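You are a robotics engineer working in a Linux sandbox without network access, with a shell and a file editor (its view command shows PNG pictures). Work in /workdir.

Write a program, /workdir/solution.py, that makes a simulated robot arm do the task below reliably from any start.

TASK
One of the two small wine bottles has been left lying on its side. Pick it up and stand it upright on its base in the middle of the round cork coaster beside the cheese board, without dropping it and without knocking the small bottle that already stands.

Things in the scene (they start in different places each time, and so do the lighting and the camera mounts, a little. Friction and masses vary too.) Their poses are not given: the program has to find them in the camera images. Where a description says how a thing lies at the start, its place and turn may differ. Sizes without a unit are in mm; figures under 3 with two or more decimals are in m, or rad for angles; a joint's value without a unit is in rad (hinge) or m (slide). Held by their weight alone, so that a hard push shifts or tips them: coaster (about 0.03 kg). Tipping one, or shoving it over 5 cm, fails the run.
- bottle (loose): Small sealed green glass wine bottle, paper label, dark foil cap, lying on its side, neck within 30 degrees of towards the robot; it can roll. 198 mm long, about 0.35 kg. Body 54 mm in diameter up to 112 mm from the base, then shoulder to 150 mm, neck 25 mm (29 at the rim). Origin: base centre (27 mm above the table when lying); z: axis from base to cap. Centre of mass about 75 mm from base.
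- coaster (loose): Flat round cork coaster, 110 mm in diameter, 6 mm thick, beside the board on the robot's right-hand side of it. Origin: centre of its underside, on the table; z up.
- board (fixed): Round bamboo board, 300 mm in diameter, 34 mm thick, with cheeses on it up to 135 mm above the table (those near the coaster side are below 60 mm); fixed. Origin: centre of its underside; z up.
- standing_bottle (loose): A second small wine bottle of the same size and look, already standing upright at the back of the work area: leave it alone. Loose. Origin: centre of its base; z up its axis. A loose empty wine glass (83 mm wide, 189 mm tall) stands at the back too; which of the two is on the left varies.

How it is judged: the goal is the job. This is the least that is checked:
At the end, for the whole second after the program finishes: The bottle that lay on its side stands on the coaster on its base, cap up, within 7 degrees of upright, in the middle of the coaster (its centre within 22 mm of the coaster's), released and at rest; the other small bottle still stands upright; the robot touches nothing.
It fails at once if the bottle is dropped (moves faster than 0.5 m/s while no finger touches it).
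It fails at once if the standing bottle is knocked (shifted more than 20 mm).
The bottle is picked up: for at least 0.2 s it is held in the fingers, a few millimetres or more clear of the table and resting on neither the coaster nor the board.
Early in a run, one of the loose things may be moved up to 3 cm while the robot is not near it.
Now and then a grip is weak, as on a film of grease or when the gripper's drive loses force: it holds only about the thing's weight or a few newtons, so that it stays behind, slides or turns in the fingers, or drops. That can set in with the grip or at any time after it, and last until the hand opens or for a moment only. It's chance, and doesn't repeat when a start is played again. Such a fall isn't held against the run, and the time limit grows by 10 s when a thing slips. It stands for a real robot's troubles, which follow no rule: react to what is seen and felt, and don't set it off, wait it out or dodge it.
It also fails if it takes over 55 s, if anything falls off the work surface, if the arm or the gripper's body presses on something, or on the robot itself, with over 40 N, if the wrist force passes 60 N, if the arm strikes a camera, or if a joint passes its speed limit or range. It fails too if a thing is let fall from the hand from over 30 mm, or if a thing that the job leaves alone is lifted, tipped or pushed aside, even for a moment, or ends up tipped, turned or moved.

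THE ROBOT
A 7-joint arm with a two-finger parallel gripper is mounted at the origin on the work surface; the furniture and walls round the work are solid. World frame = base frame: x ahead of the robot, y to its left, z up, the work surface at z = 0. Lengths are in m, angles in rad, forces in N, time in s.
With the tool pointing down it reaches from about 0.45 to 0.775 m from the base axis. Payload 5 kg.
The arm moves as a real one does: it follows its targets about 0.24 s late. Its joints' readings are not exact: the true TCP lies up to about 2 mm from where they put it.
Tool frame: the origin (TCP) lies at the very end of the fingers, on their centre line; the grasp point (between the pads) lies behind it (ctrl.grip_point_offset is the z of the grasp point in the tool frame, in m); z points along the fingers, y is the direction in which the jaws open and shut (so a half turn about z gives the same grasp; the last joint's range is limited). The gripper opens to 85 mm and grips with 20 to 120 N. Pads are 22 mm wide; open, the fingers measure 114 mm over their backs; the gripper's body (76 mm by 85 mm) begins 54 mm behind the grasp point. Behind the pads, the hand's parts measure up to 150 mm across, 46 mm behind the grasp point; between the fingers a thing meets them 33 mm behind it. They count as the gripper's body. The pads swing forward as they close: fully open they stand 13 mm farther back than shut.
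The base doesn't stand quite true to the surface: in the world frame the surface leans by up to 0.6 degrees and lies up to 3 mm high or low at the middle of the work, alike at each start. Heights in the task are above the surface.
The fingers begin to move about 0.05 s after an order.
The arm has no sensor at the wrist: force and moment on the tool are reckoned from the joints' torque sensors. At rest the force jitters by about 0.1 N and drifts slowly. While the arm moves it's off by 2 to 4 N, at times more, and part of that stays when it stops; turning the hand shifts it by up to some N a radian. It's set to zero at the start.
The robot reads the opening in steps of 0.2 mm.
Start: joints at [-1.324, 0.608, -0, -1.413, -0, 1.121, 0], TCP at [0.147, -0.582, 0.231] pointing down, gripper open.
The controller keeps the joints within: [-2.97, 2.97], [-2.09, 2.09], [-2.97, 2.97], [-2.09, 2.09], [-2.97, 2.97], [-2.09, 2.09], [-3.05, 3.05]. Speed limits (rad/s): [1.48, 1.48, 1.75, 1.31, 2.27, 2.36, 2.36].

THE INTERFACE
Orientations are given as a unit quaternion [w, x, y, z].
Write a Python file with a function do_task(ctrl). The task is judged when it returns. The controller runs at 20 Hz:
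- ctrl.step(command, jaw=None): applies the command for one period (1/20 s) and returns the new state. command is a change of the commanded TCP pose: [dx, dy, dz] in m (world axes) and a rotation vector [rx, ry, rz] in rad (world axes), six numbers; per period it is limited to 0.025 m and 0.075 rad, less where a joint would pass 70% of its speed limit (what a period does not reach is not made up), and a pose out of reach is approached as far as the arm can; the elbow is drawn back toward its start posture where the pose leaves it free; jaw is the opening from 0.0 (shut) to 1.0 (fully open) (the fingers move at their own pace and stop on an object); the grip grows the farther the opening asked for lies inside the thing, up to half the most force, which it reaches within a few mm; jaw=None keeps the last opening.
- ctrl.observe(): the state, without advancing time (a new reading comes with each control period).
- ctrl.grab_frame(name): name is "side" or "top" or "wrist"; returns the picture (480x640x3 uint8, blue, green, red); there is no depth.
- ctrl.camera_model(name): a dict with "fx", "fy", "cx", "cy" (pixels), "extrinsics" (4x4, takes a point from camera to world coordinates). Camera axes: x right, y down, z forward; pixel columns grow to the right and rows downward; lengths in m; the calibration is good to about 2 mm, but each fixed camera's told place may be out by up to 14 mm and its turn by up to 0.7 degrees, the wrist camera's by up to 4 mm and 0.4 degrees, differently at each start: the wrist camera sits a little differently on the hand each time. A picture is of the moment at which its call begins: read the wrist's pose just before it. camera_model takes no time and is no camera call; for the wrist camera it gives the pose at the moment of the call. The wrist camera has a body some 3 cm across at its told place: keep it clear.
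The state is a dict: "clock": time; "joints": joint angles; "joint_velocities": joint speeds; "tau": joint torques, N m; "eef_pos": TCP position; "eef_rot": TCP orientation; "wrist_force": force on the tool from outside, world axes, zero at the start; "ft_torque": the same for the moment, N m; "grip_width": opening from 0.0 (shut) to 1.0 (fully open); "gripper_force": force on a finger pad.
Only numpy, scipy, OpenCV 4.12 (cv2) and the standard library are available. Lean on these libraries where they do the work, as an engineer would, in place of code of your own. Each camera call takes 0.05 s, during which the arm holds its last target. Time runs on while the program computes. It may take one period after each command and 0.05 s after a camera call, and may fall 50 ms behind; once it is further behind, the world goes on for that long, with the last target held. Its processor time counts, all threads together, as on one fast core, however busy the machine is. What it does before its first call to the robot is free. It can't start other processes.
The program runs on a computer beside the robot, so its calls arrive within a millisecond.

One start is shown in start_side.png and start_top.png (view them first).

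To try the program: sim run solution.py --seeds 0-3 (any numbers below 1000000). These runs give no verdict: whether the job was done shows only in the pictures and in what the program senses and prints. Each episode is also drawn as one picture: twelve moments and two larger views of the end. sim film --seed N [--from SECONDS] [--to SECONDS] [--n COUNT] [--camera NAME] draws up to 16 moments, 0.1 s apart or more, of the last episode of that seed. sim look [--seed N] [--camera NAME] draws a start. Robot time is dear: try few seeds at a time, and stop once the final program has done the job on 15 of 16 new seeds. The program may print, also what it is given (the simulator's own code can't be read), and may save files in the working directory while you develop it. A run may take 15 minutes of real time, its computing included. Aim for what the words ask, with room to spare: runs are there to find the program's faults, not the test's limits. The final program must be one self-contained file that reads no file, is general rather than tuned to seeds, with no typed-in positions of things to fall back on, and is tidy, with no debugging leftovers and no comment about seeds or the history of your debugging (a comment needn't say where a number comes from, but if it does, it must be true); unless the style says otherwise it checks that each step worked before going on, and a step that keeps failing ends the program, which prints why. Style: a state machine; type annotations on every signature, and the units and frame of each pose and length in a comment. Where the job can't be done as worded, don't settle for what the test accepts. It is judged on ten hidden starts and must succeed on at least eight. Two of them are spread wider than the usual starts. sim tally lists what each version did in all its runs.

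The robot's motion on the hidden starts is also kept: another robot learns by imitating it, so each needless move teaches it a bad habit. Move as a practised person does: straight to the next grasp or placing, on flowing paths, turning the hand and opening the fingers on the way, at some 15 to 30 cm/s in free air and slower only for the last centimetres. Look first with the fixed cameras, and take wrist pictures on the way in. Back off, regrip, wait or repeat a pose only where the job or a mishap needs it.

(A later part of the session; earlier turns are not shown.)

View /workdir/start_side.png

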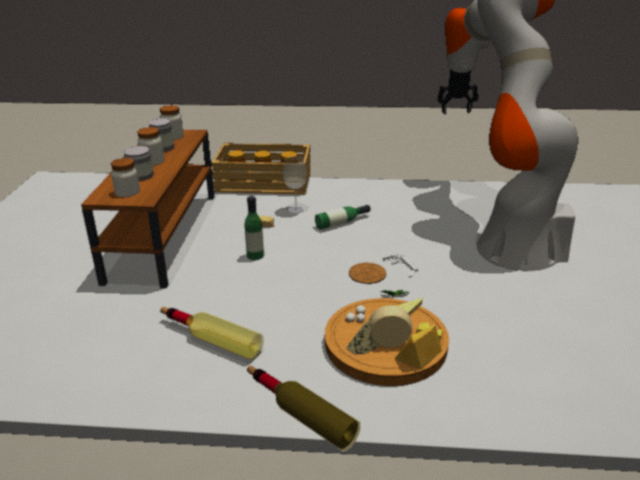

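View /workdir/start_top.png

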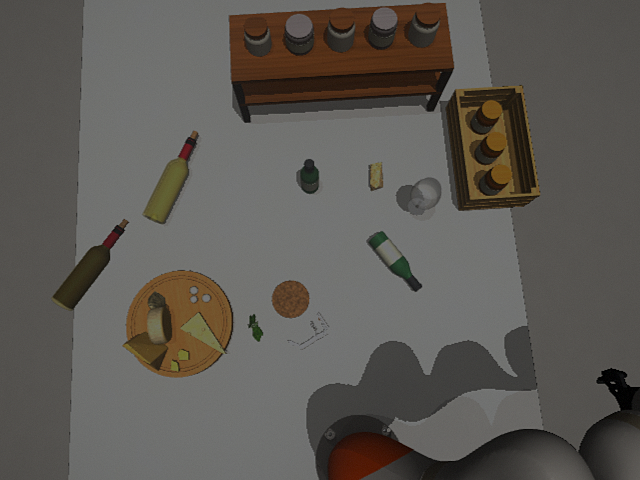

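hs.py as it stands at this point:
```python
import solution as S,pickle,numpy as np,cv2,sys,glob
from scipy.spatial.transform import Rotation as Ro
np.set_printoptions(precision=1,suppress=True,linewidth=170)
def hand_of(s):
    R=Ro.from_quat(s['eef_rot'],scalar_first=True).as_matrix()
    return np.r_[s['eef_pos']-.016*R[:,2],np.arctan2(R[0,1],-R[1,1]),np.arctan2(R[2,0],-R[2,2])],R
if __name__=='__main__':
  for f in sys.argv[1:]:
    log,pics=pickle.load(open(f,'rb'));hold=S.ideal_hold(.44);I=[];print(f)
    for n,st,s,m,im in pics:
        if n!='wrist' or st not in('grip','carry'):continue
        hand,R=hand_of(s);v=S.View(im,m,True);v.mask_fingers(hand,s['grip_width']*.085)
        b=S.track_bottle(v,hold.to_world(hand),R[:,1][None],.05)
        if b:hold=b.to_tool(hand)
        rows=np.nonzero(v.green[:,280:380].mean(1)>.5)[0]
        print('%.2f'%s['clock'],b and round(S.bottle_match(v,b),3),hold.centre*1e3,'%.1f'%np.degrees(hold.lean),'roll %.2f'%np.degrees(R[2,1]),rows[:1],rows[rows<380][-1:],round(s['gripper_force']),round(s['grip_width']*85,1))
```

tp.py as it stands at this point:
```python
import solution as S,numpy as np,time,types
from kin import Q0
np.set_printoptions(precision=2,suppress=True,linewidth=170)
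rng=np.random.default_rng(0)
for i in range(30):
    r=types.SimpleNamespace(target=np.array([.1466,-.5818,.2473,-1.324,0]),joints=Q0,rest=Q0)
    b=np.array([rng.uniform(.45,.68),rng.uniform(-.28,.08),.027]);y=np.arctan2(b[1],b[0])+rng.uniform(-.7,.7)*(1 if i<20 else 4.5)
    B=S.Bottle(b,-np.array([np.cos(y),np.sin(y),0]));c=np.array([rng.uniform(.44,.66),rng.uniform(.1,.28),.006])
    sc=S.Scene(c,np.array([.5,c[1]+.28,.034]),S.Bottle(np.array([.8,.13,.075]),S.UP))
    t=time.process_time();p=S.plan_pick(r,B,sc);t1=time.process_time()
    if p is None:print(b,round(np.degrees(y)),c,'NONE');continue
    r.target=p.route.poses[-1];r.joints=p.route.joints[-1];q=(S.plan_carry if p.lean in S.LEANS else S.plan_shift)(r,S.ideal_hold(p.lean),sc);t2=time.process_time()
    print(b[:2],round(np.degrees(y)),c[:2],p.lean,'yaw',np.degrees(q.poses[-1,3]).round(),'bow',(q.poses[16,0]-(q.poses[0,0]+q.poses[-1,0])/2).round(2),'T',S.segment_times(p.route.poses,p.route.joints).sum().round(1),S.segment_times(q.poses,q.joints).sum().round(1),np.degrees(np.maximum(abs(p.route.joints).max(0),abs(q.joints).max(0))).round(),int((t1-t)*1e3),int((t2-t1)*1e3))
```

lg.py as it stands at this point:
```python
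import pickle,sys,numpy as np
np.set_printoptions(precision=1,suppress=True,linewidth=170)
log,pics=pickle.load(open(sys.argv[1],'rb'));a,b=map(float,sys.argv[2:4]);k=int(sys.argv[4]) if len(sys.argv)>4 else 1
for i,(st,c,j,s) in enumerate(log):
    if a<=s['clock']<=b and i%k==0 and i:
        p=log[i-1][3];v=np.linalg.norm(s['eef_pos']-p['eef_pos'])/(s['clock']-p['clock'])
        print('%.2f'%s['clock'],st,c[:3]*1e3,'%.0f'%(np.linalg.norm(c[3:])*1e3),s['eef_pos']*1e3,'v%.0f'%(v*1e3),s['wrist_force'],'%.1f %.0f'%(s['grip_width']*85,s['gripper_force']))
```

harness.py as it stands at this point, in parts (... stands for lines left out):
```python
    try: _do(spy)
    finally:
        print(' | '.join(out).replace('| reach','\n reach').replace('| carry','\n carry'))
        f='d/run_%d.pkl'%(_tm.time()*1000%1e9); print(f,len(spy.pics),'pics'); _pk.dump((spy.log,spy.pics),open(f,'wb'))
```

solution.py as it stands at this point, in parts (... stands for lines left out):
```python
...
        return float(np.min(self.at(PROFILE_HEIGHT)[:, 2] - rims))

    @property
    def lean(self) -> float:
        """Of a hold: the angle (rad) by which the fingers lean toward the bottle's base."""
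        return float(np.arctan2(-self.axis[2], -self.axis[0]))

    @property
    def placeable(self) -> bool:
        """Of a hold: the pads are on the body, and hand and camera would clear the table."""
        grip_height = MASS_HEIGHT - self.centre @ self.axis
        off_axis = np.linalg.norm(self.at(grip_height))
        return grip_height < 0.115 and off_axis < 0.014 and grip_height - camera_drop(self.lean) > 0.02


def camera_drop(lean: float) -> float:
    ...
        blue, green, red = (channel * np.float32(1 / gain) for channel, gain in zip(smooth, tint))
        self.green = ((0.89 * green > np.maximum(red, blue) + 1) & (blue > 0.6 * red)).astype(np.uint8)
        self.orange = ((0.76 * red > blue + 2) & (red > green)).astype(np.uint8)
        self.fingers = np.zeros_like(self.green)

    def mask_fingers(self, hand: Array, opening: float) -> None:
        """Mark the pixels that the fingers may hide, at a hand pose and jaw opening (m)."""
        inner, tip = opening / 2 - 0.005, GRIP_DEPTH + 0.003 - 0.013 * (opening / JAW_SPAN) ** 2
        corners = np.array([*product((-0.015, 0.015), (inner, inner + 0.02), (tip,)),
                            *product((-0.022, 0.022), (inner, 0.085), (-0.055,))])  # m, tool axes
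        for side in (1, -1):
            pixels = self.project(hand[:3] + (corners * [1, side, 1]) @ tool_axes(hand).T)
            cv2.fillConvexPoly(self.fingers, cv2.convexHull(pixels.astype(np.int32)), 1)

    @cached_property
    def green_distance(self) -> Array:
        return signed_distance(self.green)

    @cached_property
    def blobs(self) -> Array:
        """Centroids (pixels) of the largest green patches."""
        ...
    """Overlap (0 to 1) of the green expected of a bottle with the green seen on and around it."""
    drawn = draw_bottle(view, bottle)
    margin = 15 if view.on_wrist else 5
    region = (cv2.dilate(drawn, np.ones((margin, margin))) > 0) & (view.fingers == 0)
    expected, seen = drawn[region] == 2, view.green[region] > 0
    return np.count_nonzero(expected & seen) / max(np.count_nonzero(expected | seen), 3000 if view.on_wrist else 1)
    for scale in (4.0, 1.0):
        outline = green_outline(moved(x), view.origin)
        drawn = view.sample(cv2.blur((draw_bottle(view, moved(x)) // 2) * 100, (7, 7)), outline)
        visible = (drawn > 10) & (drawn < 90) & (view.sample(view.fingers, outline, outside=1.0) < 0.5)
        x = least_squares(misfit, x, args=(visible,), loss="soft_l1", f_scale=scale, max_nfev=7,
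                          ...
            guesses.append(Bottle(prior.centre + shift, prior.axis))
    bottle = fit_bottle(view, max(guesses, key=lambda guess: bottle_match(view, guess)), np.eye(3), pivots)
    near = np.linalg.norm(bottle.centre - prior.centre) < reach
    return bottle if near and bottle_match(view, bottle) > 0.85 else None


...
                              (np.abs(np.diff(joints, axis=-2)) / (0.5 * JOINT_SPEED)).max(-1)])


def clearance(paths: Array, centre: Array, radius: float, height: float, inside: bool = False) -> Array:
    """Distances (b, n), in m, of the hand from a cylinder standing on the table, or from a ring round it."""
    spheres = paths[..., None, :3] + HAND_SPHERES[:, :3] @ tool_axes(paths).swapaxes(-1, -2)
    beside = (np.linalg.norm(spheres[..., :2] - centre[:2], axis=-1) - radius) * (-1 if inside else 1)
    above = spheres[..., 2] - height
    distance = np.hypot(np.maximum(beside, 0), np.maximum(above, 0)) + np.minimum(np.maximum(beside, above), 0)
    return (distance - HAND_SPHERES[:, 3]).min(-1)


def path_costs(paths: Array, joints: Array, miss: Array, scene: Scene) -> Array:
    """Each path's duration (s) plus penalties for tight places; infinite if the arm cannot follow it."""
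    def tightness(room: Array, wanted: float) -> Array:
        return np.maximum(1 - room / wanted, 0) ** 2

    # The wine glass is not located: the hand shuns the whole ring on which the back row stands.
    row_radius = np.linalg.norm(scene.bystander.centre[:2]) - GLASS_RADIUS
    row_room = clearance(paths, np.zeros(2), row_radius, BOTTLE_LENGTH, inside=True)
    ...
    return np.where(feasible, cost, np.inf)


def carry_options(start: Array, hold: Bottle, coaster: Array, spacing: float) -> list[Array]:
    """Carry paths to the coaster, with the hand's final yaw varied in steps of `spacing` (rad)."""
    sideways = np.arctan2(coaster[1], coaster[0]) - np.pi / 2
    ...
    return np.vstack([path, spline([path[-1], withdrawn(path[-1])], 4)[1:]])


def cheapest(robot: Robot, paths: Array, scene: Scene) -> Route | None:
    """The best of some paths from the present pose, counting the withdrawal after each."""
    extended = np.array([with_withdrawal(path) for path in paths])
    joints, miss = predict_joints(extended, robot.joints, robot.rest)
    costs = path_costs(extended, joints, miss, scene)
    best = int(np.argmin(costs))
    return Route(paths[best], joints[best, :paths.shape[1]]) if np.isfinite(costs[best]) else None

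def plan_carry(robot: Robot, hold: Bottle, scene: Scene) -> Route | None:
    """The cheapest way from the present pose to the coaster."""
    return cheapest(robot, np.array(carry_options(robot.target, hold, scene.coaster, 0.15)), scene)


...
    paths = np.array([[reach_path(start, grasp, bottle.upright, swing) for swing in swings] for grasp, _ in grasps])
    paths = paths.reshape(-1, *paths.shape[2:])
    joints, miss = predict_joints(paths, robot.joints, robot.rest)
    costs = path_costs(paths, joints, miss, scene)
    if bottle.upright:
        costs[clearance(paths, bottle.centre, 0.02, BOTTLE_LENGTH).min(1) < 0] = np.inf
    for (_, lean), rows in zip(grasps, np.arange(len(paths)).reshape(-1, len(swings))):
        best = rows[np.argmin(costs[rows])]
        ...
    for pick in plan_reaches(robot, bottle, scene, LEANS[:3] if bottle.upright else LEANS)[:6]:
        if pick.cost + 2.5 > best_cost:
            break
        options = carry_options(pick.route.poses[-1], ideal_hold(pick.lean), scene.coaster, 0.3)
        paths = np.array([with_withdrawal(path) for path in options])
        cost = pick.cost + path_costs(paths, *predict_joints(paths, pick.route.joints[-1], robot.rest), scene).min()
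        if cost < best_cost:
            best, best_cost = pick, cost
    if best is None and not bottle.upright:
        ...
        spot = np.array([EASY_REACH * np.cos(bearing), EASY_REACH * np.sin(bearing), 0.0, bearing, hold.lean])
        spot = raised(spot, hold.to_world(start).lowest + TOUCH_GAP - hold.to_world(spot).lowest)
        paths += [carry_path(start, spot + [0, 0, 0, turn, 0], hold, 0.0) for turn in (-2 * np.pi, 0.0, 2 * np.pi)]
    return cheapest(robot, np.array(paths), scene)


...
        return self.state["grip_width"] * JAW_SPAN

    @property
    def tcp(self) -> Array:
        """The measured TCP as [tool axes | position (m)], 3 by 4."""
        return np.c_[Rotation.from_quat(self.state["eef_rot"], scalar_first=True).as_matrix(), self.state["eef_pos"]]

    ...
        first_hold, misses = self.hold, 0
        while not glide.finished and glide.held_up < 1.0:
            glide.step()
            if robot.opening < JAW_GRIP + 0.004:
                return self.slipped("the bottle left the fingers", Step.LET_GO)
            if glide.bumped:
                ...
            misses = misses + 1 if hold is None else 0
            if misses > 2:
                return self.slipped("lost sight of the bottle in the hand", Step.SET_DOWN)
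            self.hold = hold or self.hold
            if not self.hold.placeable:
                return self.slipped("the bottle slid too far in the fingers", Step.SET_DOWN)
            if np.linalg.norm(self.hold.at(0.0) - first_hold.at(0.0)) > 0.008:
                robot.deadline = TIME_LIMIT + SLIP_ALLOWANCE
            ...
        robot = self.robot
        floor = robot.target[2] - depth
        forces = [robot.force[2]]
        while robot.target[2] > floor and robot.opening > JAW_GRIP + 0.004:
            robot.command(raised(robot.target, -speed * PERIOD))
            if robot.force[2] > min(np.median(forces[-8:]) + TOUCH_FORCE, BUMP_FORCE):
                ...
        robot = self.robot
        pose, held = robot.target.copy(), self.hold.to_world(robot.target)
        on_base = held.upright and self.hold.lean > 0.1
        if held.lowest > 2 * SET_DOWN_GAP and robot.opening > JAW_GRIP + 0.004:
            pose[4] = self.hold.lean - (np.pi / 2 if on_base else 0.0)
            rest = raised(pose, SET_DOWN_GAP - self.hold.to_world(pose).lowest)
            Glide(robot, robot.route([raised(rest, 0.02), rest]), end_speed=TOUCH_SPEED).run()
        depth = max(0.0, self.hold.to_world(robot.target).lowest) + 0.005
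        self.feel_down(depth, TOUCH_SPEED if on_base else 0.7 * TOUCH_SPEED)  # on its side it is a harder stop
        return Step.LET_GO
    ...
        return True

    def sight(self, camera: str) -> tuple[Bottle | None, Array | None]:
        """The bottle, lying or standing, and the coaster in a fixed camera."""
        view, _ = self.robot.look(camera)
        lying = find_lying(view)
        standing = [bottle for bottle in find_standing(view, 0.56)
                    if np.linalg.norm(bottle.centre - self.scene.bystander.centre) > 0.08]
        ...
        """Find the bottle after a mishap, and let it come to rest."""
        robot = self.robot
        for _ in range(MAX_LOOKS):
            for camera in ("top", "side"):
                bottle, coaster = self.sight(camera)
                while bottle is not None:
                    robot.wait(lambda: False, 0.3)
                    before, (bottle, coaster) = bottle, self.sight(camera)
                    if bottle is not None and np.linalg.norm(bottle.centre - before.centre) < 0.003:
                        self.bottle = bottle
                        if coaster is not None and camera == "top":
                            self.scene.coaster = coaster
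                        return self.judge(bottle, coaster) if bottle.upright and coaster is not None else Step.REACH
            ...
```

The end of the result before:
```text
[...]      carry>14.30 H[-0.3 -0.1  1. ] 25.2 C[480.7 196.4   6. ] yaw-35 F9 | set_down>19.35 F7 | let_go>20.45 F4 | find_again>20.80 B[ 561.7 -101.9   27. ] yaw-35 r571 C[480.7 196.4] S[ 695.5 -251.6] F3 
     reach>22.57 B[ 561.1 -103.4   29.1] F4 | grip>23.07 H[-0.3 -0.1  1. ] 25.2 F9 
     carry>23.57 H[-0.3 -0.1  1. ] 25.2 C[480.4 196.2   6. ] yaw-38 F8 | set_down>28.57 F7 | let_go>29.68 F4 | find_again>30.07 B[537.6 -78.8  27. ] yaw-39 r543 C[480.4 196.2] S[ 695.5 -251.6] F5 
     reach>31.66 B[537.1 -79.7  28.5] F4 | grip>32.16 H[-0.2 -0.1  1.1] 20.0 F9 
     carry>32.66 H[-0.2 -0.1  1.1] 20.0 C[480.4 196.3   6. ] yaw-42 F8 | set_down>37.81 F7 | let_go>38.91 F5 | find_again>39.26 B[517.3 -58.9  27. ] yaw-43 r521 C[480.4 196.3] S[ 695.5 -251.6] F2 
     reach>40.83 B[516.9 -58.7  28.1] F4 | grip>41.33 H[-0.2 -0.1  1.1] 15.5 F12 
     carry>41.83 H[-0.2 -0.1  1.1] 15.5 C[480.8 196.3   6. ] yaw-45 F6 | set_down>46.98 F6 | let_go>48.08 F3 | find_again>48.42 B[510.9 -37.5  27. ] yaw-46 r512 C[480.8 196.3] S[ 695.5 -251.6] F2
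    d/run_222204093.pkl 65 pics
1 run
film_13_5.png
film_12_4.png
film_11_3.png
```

```bash
cd /workdir; wc -l solution.py; python3 - <<'E'
from hs import *
log,pics=pickle.load(open('d/run_222204093.pkl','rb'));I=[]
for n,st,s,m,im in [p for p in pics if p[0]=='wrist' and p[1] in('grip','carry')][:3]:
    hand,R=hand_of(s);v=S.View(im,m,True);v.mask_fingers(hand,s['grip_width']*.085)
    p=S.ideal_hold(.44).to_world(hand);b=S.fit_bottle(v,p,np.eye(3),R[:,1][None]);print(S.bottle_match(v,p),S.bottle_match(v,b),b.to_tool(hand).centre*1e3,np.degrees(b.to_tool(hand).lean))
    I.append(np.hstack([im,np.dstack([v.fingers*100,v.green*255,S.draw_bottle(v,p)*120]),np.dstack([v.fingers*100,v.green*255,S.draw_bottle(v,b)*120])]))
cv2.imwrite('m.png',np.vstack(I[::2]))
E
```

View /workdir/m.png

```text
1067 solution.py
0.7660072995989726 0.8136113657195234 [0.6 1.4 0.1] 25.09111694043431
0.7674953751748409 0.8137924709982117 [0.6 1.4 0.1] 25.0634292831538
0.7680747359870025 0.813452299245024 [0.7 1.4 0.1] 24.975071965645167
```

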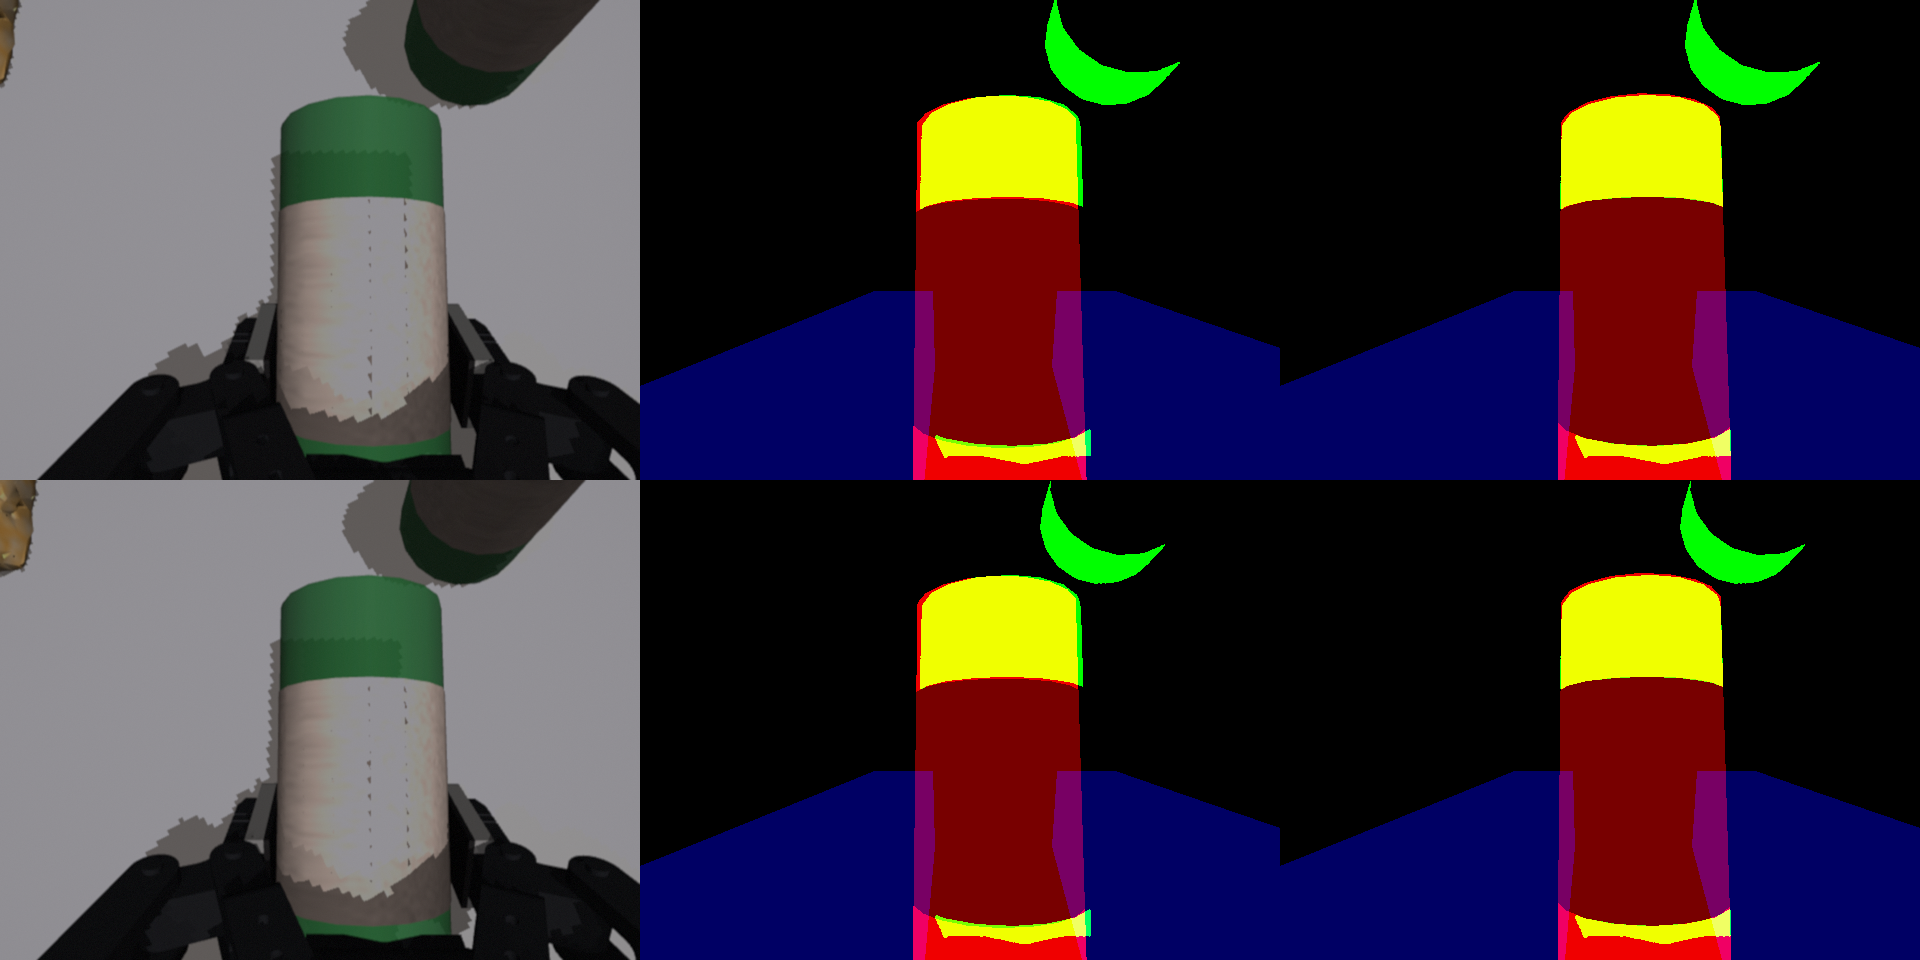

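```bash
cd /workdir; rm d/run_222145803.pkl; python3 - <<'E'
s=open('solution.py').read()
def rep(a,b,n=1):
    global s
    assert s.count(a)==n,(s.count(a),a)
    s=s.replace(a,b)
a=s.index("        corners = np.array([*product((-0.015");b=s.index("    @cached_property\n    def green_distance")
s=s[:a]+'''        # Corners in m, tool axes, from the grip centre.
        finger = np.array([*product((-0.015, 0.015), (inner, inner + 0.02), (tip,)),
                           *product((-0.022, 0.022), (inner, 0.085), (-0.055,))])
        palm = np.array([*product((-0.04, 0.026), (-0.05, 0.05), (-0.058,))])
        for corners in (finger, finger * [1, -1, 1], palm):
            pixels = self.project(hand[:3] + corners @ tool_axes(hand).T)
            cv2.fillConvexPoly(self.fingers, cv2.convexHull(pixels.astype(np.int32)), 1)

'''+s[b:]
rep("Mark the pixels that the fingers may hide","Mark the pixels that the hand may hide")
s=s.replace("mask_fingers","mask_hand").replace("view.fingers","view.hidden").replace("self.fingers","self.hidden")
rep("bottle_match(view, bottle) > 0.85","bottle_match(view, bottle) > 0.8")
rep('''def clearance(paths: Array, centre: Array, radius: float, height: float, inside: bool = False) -> Array:
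    """Distances (b, n), in m, of the hand from a cylinder standing on the table, or from a ring round it."""
    spheres = paths[..., None, :3] + HAND_SPHERES[:, :3] @ tool_axes(paths).swapaxes(-1, -2)
''','''def swept_spheres(paths: Array, hold: Bottle | None) -> Array:
    """Spheres (b, n, k, 4), as x, y, z, radius (m), that cover the hand and what it holds along paths."""
    local = HAND_SPHERES
    if hold is not None:
        local = np.vstack([local, np.r_[hold.at(0.02), 0.033], np.r_[hold.at(0.18), 0.02]])
    centres = paths[..., None, :3] + local[:, :3] @ tool_axes(paths).swapaxes(-1, -2)
    return np.concatenate([centres, np.broadcast_to(local[:, 3:], centres.shape[:-1] + (1,))], -1)


def clearance(spheres: Array, centre: Array, radius: float, height: float, inside: bool = False) -> Array:
    """Least distances (b, n), in m, from a cylinder standing on the table, or from all that is round it."""
''')
rep("(distance - HAND_SPHERES[:, 3]).min(-1)","(distance - spheres[..., 3]).min(-1)")
rep("miss: Array, scene: Scene) -> Array:","miss: Array, scene: Scene, hold: Bottle | None) -> Array:")
a=s.index("    # The wine glass is not located");b=s.index("def carry_options")
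s=s[:a]+'''    spheres = swept_spheres(paths, hold)
    # The wine glass is not located: the hand shuns the whole ring on which the back row stands.
    row_radius = np.linalg.norm(scene.bystander.centre[:2]) - GLASS_RADIUS
    row = tightness(clearance(spheres, np.zeros(2), row_radius, BOTTLE_LENGTH, inside=True), 0.12)
    things = np.minimum.reduce([clearance(spheres, scene.bystander.centre, BODY_RADIUS, BOTTLE_LENGTH),
                                clearance(spheres, scene.board, BOARD_RADIUS, BOARD_HEIGHT),
                                clearance(spheres, scene.board, BOARD_RADIUS - 0.02, CHEESE_HEIGHT)])
    crowding = tightness(things, 0.05)
    joint_room = (JOINT_RANGE - np.abs(joints)).min((1, 2))
    bend = np.abs(joints[..., 3]).min(1)
    length = np.linalg.norm(np.diff(paths[..., :3], axis=1), axis=-1).sum(1)
    cost = (segment_times(paths, joints).sum(1) + 5 * length + 5 * row.mean(1) + 4 * crowding.max(1)
            + 8 * crowding.mean(1) + 2 * tightness(joint_room, 0.15) + 2 * tightness(bend, 0.7))
    feasible = (joint_room > 0.02) & (miss < 0.03) & (bend > 0.25) & (things.min(1) > -0.035)
    return np.where(feasible, cost, np.inf)


'''+s[b:]
rep("def cheapest(robot: Robot, paths: Array, scene: Scene)","def cheapest(robot: Robot, paths: Array, scene: Scene, hold: Bottle)")
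rep("path_costs(extended, joints, miss, scene)","path_costs(extended, joints, miss, scene, hold)")
rep("0.15)), scene)","0.15)), scene, hold)")
rep("np.array(paths), scene)","np.array(paths), scene, hold)")
rep("costs = path_costs(paths, joints, miss, scene)","costs = path_costs(paths, joints, miss, scene, None)")
rep("costs[clearance(paths, bottle","costs[clearance(swept_spheres(paths, None), bottle")
rep('''        options = carry_options(pick.route.poses[-1], ideal_hold(pick.lean), scene.coaster, 0.3)
''','''        hold = ideal_hold(pick.lean)
        options = carry_options(pick.route.poses[-1], hold, scene.coaster, 0.3)
''')
rep('''        cost = pick.cost + path_costs(paths, *predict_joints(paths, pick.route.joints[-1], robot.rest), scene).min()
''','''        joints, miss = predict_joints(paths, pick.route.joints[-1], robot.rest)
        cost = pick.cost + path_costs(paths, joints, miss, scene, hold).min()
''')
# mishaps
rep('''    @property
    def lean(self)''','''    @property
    def at_rest(self) -> Bottle:
        """The bottle as it would stand or lie on the table straight below."""
        if self.upright:
            return Bottle(np.r_[self.centre[:2], MASS_HEIGHT], UP)
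        return Bottle(np.r_[self.centre[:2], BODY_RADIUS], unit(self.axis * [1, 1, 0]))

    @property
    def lean(self)''')
rep('''    @property
    def placeable(self) -> bool:
        """Of a hold: the pads are on the body, and hand and camera would clear the table."""
        grip_height = MASS_HEIGHT - self.centre @ self.axis
        off_axis = np.linalg.norm(self.at(grip_height))
        return grip_height < 0.115 and off_axis < 0.014 and''','''    @property
    def off_axis(self) -> float:
        """Of a hold: the distance (m) of the bottle's axis from the grip centre."""
        return float(np.linalg.norm(np.cross(self.centre, self.axis)))

    @property
    def placeable(self) -> bool:
        """Of a hold: the pads are on the body, and hand and camera would clear the table."""
        grip_height = MASS_HEIGHT - self.centre @ self.axis
        return grip_height < 0.115 and self.off_axis < 0.012 and''')
rep('''    @property
    def tcp(self)''','''    @property
    def gripping(self) -> bool:
        """Something keeps the fingers from closing as far as they were asked to."""
        return self.opening > JAW_GRIP + 0.004

    @property
    def tcp(self)''')
rep("if robot.opening < JAW_GRIP + 0.004:","if not robot.gripping:")
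rep("and robot.opening > JAW_GRIP + 0.004:","and robot.gripping:",2)
rep('''            if not self.hold.placeable:
                return self.sl''','''            if self.hold.off_axis > 0.022:
                return self.slipped("the bottle is not between the pads", Step.LET_GO)
            if not self.hold.placeable:
                return self.sl''')
rep('''            self.hold = hold or self.hold
''','''            if hold is not None:
                self.hold, self.bottle = hold, hold.to_world(hand).at_rest
''')
rep('''        depth = max(0.0, self''','''        self.bottle = self.hold.to_world(robot.target).at_rest
        depth = max(0.0, self''')
rep('''        """The bottle, lying or standing, and the coaster in a fixed camera."""
        view, _ = self.robot.look(camera)
''','''        """The bottle, lying or standing, and the coaster; the wrist camera only looks where it last was."""
        view, _ = self.robot.look(camera)
        if view.on_wrist:
            bottle = self.see_resting(view, self.bottle)
            return bottle, None if bottle is None else self.see_coaster(view, bottle)
''')
rep('''for camera in ("top", "side"):
                bottle''','''for camera in ("wrist", "top", "side"):
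                bottle''')
rep('and camera == "top":','and camera != "side":')
open('solution.py','w').write(s)
h=open('harness.py').read().replace("_pk.dump((spy.log,spy.pics)","_pk.dump((spy.log,spy.pics[:55])")
open('harness.py','w').write(h)
E
sed -i 's/mask_fingers/mask_hand/;s/v\.fingers/v.hidden/g' hs.py tv.py; python3 hs.py d/run_222204093.pkl | head -5;OMP_NUM_THREADS=1 python3 tp.py | cut -c1-70
. mk.sh; mk f2.py 22 6 58; mk f3.py 42 4 56
sim run f2.py --seeds 4 | grep -v drawn;sim run f3.py --seeds 5 | grep -v drawn; ls -t pics | head -3
```

```text
d/run_222204093.pkl
4.47 0.971 [0.6 1.4 0.5] 24.8 roll 0.01 [99] [198] 63 53.0
4.77 0.97 [0.6 1.4 0.2] 24.9 roll 0.03 [99] [198] 63 53.0
4.87 0.972 [ 0.6  1.4 -0.1] 25.2 roll 0.03 [99] [198] 63 53.0
4.97 0.97 [0.6 1.4 0.1] 25.0 roll 0.02 [99] [198] 63 53.0
[ 0.6  -0.18] -54 [0.44 0.25] 0.44 yaw -70.0 bow -0.0 T 2.5 1.7 [ 76. 
[ 0.66 -0.06] 13 [0.56 0.27] 0.44 yaw -90.0 bow -0.06 T 2.9 2.3 [ 76. 
[ 0.64 -0.28] 5 [0.45 0.23] 0.44 yaw -63.0 bow -0.06 T 2.4 2.1 [76. 66
[0.49 0.03] 7 [0.51 0.18] 0.2 yaw -88.0 bow -0.0 T 2.9 2.2 [ 76.  74. 
[ 0.46 -0.24] -14 [0.58 0.21] 0.2 yaw -96.0 bow -0.06 T 2.0 2.1 [ 76. 
[0.54 0.08] 47 [0.59 0.22] 0.35 yaw -96.0 bow -0.06 T 3.1 2.8 [ 76.  7
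[ 0.61 -0.14] -42 [0.6  0.19] 0.44 yaw -98.0 bow -0.06 T 2.6 1.8 [ 76.
[ 0.52 -0.11] 20 [0.65 0.16] 0.35 yaw -110.0 bow -0.06 T 2.5 2.7 [ 76.
[ 0.58 -0.16] -8 [0.51 0.17] 0.44 yaw -80.0 bow -0.06 T 2.5 2.0 [ 76. 
[ 0.65 -0.2 ] -7 [0.46 0.25] 0.44 yaw -70.0 bow -0.06 T 2.6 1.9 [ 76. 
[ 0.63 -0.19] 13 [0.45 0.16] 0.44 yaw -62.0 bow -0.06 T 2.6 2.0 [ 76. 
[ 0.48 -0.12] 10 [0.49 0.11] 0.2 yaw -86.0 bow -0.0 T 2.4 2.2 [ 76.  7
[ 0.54 -0.21] -54 [0.57 0.15] 0.44 yaw -92.0 bow -0.0 T 2.4 1.7 [ 76. 
[ 0.6  -0.21] 16 [0.52 0.12] 0.44 yaw -86.0 bow -0.06 T 2.5 2.4 [ 76. 
[0.59 0.05] 0 [0.65 0.19] 0.44 yaw -108.0 bow -0.06 T 3.1 2.4 [ 76.  6
[ 0.55 -0.06] 34 [0.65 0.18] 0.44 yaw -109.0 bow -0.06 T 2.7 3.0 [ 76.
[ 0.62 -0.1 ] -7 [0.61 0.17] 0.44 yaw -100.0 bow -0.06 T 2.8 2.2 [ 76.
[ 0.62 -0.02] 32 [0.47 0.23] 0.44 yaw -64.0 bow -0.06 T 3.0 2.3 [ 76. 
[0.66 0.07] -33 [0.63 0.28] 0.44 yaw -101.0 bow -0.06 T 3.3 1.9 [ 76. 
[ 0.67 -0.23] 19 [0.64 0.25] 0.44 yaw -103.0 bow -0.06 T 2.6 2.6 [76. 
[ 0.56 -0.2 ] 90 [0.64 0.15] 0.44 yaw 257.0 bow 0.0 T 3.0 3.3 [ 76.  7
[ 0.57 -0.12] 144 [0.45 0.23] 0.44 yaw -71.0 bow -0.0 T 3.8 4.0 [ 78. 
[ 0.59 -0.27] 55 [0.44 0.24] 0.44 yaw -62.0 bow -0.0 T 2.5 2.7 [76. 67
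[0.57 0.05] -151 [0.63 0.11] 0.44 yaw -106.0 bow 0.0 T 3.1 2.2 [ 76.  
[ 0.53 -0.13] 155 [0.56 0.15] 0.44 yaw -101.0 bow -0.06 T 4.0 4.5 [ 81
[0.51 0.04] -94 [0.47 0.15] 0.44 yaw -72.0 bow -0.0 T 3.0 1.8 [ 76.  6
[ 0.58 -0.08] 104 [0.56 0.15] 0.44 yaw -92.0 bow -0.06 T 3.2 3.7 [ 76.
[0.54 0.01] 47 [0.65 0.17] 0.44 yaw -110.0 bow -0.06 T 2.9 3.1 [ 76.  
[ 0.58 -0.07] 119 [0.47 0.17] 0.44 yaw -78.0 bow -0.0 T 3.5 3.7 [ 76. 
[ 0.66 -0.26] 95 [0.53 0.25] 0.44 yaw -91.0 bow -0.06 T 3.3 4.0 [ 76. 
seed 4: ran (21.72 s, 0.17 s of it while the program computed)
  peaks (forces smoothed over 0.04 s; joint_speed as a share of its limit): {'wrist_N': 15.29, 'joint_speed': 0.45}
  printed:
      6.2 s: lost sight of the bottle in the hand
     20.4 s: the bottle stands 2 mm from the middle of the coaster
    survey>0.05 B[547.5 -76.   27. ] yaw-18 r553 C[561.3 130.7] S[779.2  82.3] 
     reach>4.01 B[560.3 -81.3  27. ] F8 | grip>4.51 H[ 0.5  0.1 -0.4] 20.3 F10 
     carry>6.21 H[ 0.6  0.1 -1.2] 20.4 C[570.9 134.3   5.7] yaw-66 F7 | set_down>9.86 F7 | let_go>11.01 F5 | find_again>11.36 B[497.5   2.8  27. ] yaw-53 r498 C[561.2 130.6] S[779.2  82.3] F3 
     reach>15.03 B[508.8  -2.8  26.4] F6 | grip>15.53 H[ 0.7  0.2 -0.2] 19.9 F10 
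     carry>18.73 H[0.7 0.4 0.7] 19.8 C[575.1 132.5   8.5] yaw-103 F7 | lower>19.32 gap1.5 F7 | release>20.38 F6 | verify>20.38
    d/run_222298651.pkl 43 pics
1 run
seed 5: ran (16.07 s, 0.12 s of it while the program computed)
  peaks (forces smoothed over 0.04 s; joint_speed as a share of its limit): {'wrist_N': 10.18, 'joint_speed': 0.45}
  printed:
      7.2 s: the bottle slid too far in the fingers
      9.2 s: the bottle stands 30 mm from the middle of the coaster
     14.7 s: the bottle stands 2 mm from the middle of the coaster
    survey>0.05 B[ 591.7 -138.9   27. ] yaw-28 r608 C[480.9 196.6] S[ 695.5 -251.6] 
     reach>3.97 B[ 614.2 -154.3   30.2] F5 | grip>4.47 H[0.4 1.5 1.4] 24.9 F9 
     carry>7.17 H[29.6  2.4  0.8] 29.8 C[479.8 200.8   6.9] yaw-84 F10 | set_down>7.72 F10 | let_go>8.87 F10 | find_again>9.17 B[480.2 172.3  82.4] yaw-180 r510 C[480.2 202.4] S[ 695.5 -251.6] F9 
     reach>10.82 B[480.4 171.8  83.2] F11 | grip>11.32 H[-0.4  1.5  3.1] 23.8 F15 
     carry>12.92 H[1.7 1.6 3.1] 24.9 C[481.  200.4   7. ] yaw-93 F11 | lower>13.67 gap0.3 F16 | release>14.72 F9 | verify>14.72
    d/run_222327905.pkl 33 pics
1 run
film_15_5.png
film_14_4.png
film_13_5.png
```

View /workdir/pics/film_14_4.png

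```bash
cd /workdir; python3 lg.py d/run_222298651.pkl 5.6 10 4; python3 lg.py d/run_222298651.pkl 11.3 15.1 3; python3 lg.py d/run_222327905.pkl 6.8 7.9; sim film --seed 5 --from 6.6 --to 12.6 --n 12
```

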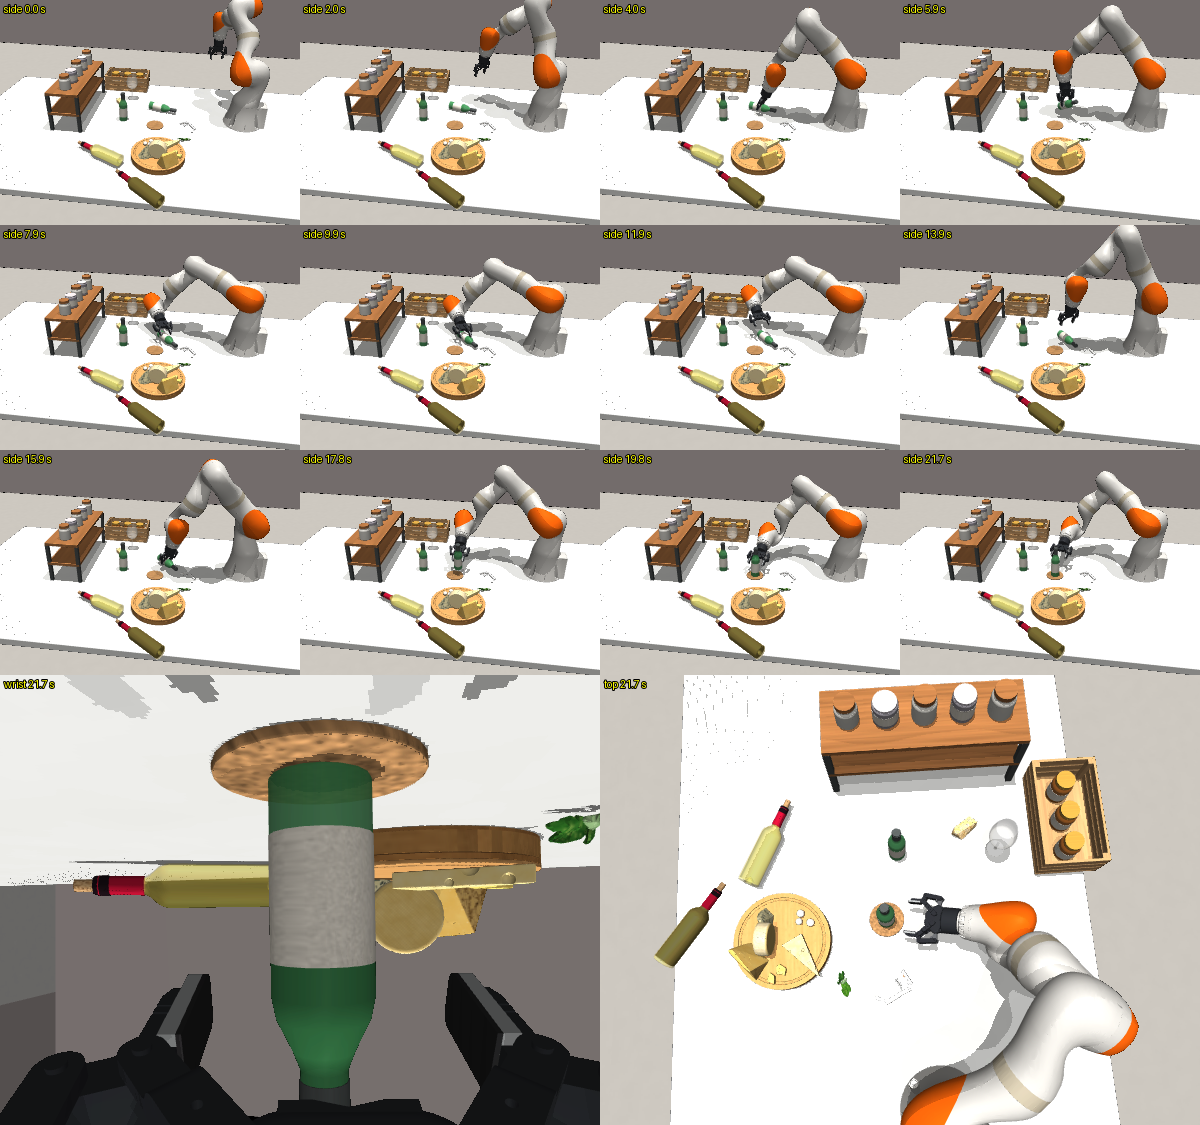

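```text
5.81 carry [-1.4  6.2  1.8] 54 [511.2 -12.2  79.3] v125 [ 3.8  0.  -4. ] 53.0 63
6.01 carry [0.  6.1 1.6] 55 [504.4   7.9  85.9] v115 [ 3.7 -0.5 -1.9] 58.0 0
6.36 set_down [-0.1  0.2  0.2] 15 [504.6  40.4  94.8] v74 [ 1.8 -3.8  1.1] 58.0 0
6.56 set_down [-0.2  0.5  0.4] 46 [506.5  47.8  97. ] v25 [ 1.5 -0.5  0.9] 58.0 0
6.76 set_down [-0.2  0.5  0.1] 55 [506.2  51.3  98. ] v17 [ 4.6 -1.4  0.4] 58.0 0
6.96 set_down [-0.1  0.3 -1.2] 46 [505.4  54.3  98.4] v15 [ 3.8 -2.6 -0.6] 58.0 0
7.16 set_down [-0.   0.1 -1.1] 9 [505.   55.8  96.8] v13 [ 4.2 -1.2 -2.5] 58.0 0
7.36 set_down [-0.   0.  -0.8] 2 [504.9  55.6  93.5] v17 [ 5.1  0.5 -2. ] 58.0 0
7.56 set_down [-0.   0.  -0.3] 0 [504.9  55.4  90.3] v15 [ 2.9  0.5 -2.7] 58.0 0
7.76 set_down [ 0.   0.  -0.5] 0 [504.8  55.3  87.9] v11 [ 3.7  0.4 -4.1] 58.0 0
7.96 set_down [ 0.   0.  -0.5] 0 [504.9  55.4  85.9] v10 [ 4.   1.3 -4. ] 58.0 0
8.16 set_down [ 0.   0.  -0.5] 0 [504.9  55.3  83.9] v10 [ 4.5  1.5 -4.3] 58.0 0
8.36 set_down [ 0.   0.  -0.5] 0 [504.9  55.3  81.9] v10 [ 4.4  2.1 -3.6] 58.0 0
8.56 set_down [ 0.   0.  -0.5] 0 [504.9  55.3  79.9] v10 [ 4.6  1.8 -3.9] 58.0 0
8.76 set_down [ 0.   0.  -0.5] 0 [504.9  55.3  77.9] v10 [ 4.3  0.4 -3.9] 58.0 0
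8.96 set_down [ 0.   0.  -0.5] 0 [504.9  55.3  75.9] v10 [ 4.2 -0.6 -2.9] 58.0 0
9.16 set_down [ 0.   0.  -0.5] 0 [504.9  55.3  73.9] v10 [ 4.  -0.1 -2.3] 58.0 0
9.36 set_down [ 0.   0.  -0.5] 0 [504.9  55.3  71.9] v10 [ 3.3 -0.6 -2. ] 58.0 0
9.56 set_down [ 0.   0.  -0.5] 0 [504.9  55.3  69.9] v10 [ 3.3 -0.8 -1.3] 58.0 0
9.76 set_down [ 0.   0.  -0.5] 0 [504.9  55.3  67.9] v10 [ 4.  -1.3 -1.8] 58.0 0
9.96 let_go [0. 0. 0.] 0 [504.8  55.3  65.9] v10 [ 4.2 -1.4 -1.6] 63.8 0
11.53 reach [-0.  0.  2.] 1 [533.7  -8.7  90.7] v1 [ 1.8  1.9 -1.7] 84.9 0
11.68 reach [-0.1  0.   8. ] 5 [533.6  -8.7  92.6] v26 [ 2.9  1.8 -3.6] 84.9 0
11.82 reach [-0.9  0.3  8. ] 34 [533.4  -8.7 103.9] v101 [ 3.6  0.1 -3.8] 84.9 0
12.03 reach [2.3 0.6 5.4] 47 [532.1  -8.  130.4] v137 [ 4.1  0.4 -1. ] 84.9 0
12.18 reach [-0.1  0.4  2.4] 53 [531.8  -7.  145.6] v93 [ 3.4  0.8 -4. ] 84.9 0
12.38 reach [-0.8  0.2  0.5] 55 [532.9  -5.2 159.1] v46 [ 3.5  0.6 -0.3] 84.9 0
12.57 reach [-1.1  0.2 -0.5] 55 [531.6  -3.7 164.4] v21 [ 2.2  0.  -1.8] 84.9 0
12.78 reach [-1.2  0.1 -0.8] 54 [528.6  -3.  164.5] v18 [ 3.4 -1.3  0.6] 84.9 0
12.93 reach [-1.1  0.1 -0.5] 55 [526.1  -3.  163.5] v21 [ 2.6 -1.1  0.2] 84.9 0
13.12 reach [-1.  -0.1 -0.7] 54 [522.5  -3.2 161.6] v19 [3.4 0.2 0.5] 84.9 0
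13.32 reach [-0.9 -0.1 -1.8] 44 [519.   -4.1 159.3] v17 [4.1 1.9 2.3] 84.9 0
13.53 reach [-0.8 -0.3 -3.9] 35 [516.1  -5.2 155. ] v32 [1.7 1.  0.2] 84.9 0
13.68 reach [-0.5 -0.  -8.4] 26 [514.6  -5.5 149.3] v52 [2.8 2.6 2.3] 84.9 0
13.88 reach [ -0.1  -0.2 -11.5] 8 [513.   -5.8 131.8] v108 [1.8 1.5 2. ] 84.9 0
14.07 reach [-0.  -0.2 -8.8] 2 [512.4  -5.8 100.5] v153 [3.  0.8 1.8] 84.9 0
14.28 reach [ 0.1 -0.2 -5.4] 0 [512.1  -5.9  70.8] v147 [ 2.4  2.  -1.2] 84.9 0
14.43 reach [ 0.  -0.1 -4.4] 0 [511.9  -6.2  53.8] v106 [3.4 1.  0.9] 84.9 0
14.62 reach [ 0.  -0.  -3.1] 0 [511.9  -6.6  36.1] v72 [2.9 1.6 2.5] 84.9 0
14.78 reach [ 0.  -0.  -3.1] 0 [512.   -6.8  26.3] v63 [3.1 0.1 1.5] 84.9 0
14.93 reach [0. 0. 0.] 0 [512.1  -7.   17.7] v51 [ 3.4 -0.3  1.2] 84.9 0
15.07 grip [0. 0. 0.] 0 [512.1  -7.   13.4] v20 [ 3.2 -1.6  0.7] 84.9 0
6.82 carry [ 0.6  5.7 -1.3] 27 [472.8 162.4 106.5] v144 [ 2.7 -8.3 -2.7] 52.9 64
6.87 carry [ 0.6  4.7 -1.6] 22 [473.3 169.5 106.2] v142 [ 1.1 -7.5 -4.6] 52.9 64
6.97 carry [ 0.7  3.2 -1.1] 16 [474.4 182.2 104.8] v129 [ 2.8 -4.9 -5.3] 52.9 64
7.02 carry [ 0.6  2.8 -1.4] 14 [474.9 187.1 104.1] v99 [ 1.1 -7.1 -6.3] 52.9 64
7.07 carry [ 0.5  2.1 -1.7] 11 [475.5 191.4 103.5] v86 [ 1.2 -7.7 -1.1] 55.8 0
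7.12 carry [ 0.5  2.2 -1.8] 11 [476.1 195.1 102.7] v77 [ 1.5 -8.6 -0.7] 56.0 0
7.17 carry [ 0.3  1.3 -1.8] 7 [476.7 198.4 101.7] v70 [ 1.5 -9.  -0.9] 56.0 0
7.27 set_down [ 0.   0.  -0.5] 0 [477.8 203.7  99.2] v60 [ 1.4 -9.9 -1. ] 56.0 0
7.32 set_down [ 0.   0.  -0.5] 0 [478.1 205.5  98. ] v44 [ 0.3 -9.3 -1.3] 56.0 0
7.37 set_down [ 0.   0.  -0.5] 0 [478.4 206.9  97.1] v34 [-0.6 -9.4 -0.2] 56.0 1
7.42 set_down [ 0.   0.  -0.5] 0 [478.6 207.9  96.3] v25 [ 0.2 -9.7 -0.4] 56.0 0
7.47 set_down [ 0.   0.  -0.5] 0 [478.7 208.5  95.6] v20 [ 0.6 -9.5 -0.2] 56.0 0
7.52 set_down [ 0.   0.  -0.5] 0 [478.9 209.   94.9] v16 [ 1.1 -8.9 -0.4] 56.0 0
7.57 set_down [ 0.   0.  -0.5] 0 [479.  209.3  94.3] v13 [ 1.2 -9.2 -0.4] 56.0 0
7.62 set_down [ 0.   0.  -0.5] 0 [479.  209.5  93.8] v12 [ 1.1 -9.4 -0.9] 56.0 0
7.67 set_down [ 0.   0.  -0.5] 0 [479.  209.6  93.2] v11 [ 1.1 -9.1 -0.9] 56.0 0
7.72 set_down [ 0.   0.  -0.5] 0 [479.1 209.7  92.7] v11 [ 0.7 -9.5 -0.8] 56.0 0
7.77 let_go [0. 0. 0.] 0 [479.1 209.8  92.2] v10 [ 1.1 -9.4 -0.4] 56.0 0
7.82 let_go [0. 0. 0.] 0 [479.1 209.8  91.7] v10 [ 0.7 -9.1 -1.3] 61.8 0
7.87 let_go [0. 0. 0.] 0 [479.1 209.9  91.3] v8 [ 0.9 -9.4 -1.5] 68.9 0
picture: /workdir/pics/part_0_5.png
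```

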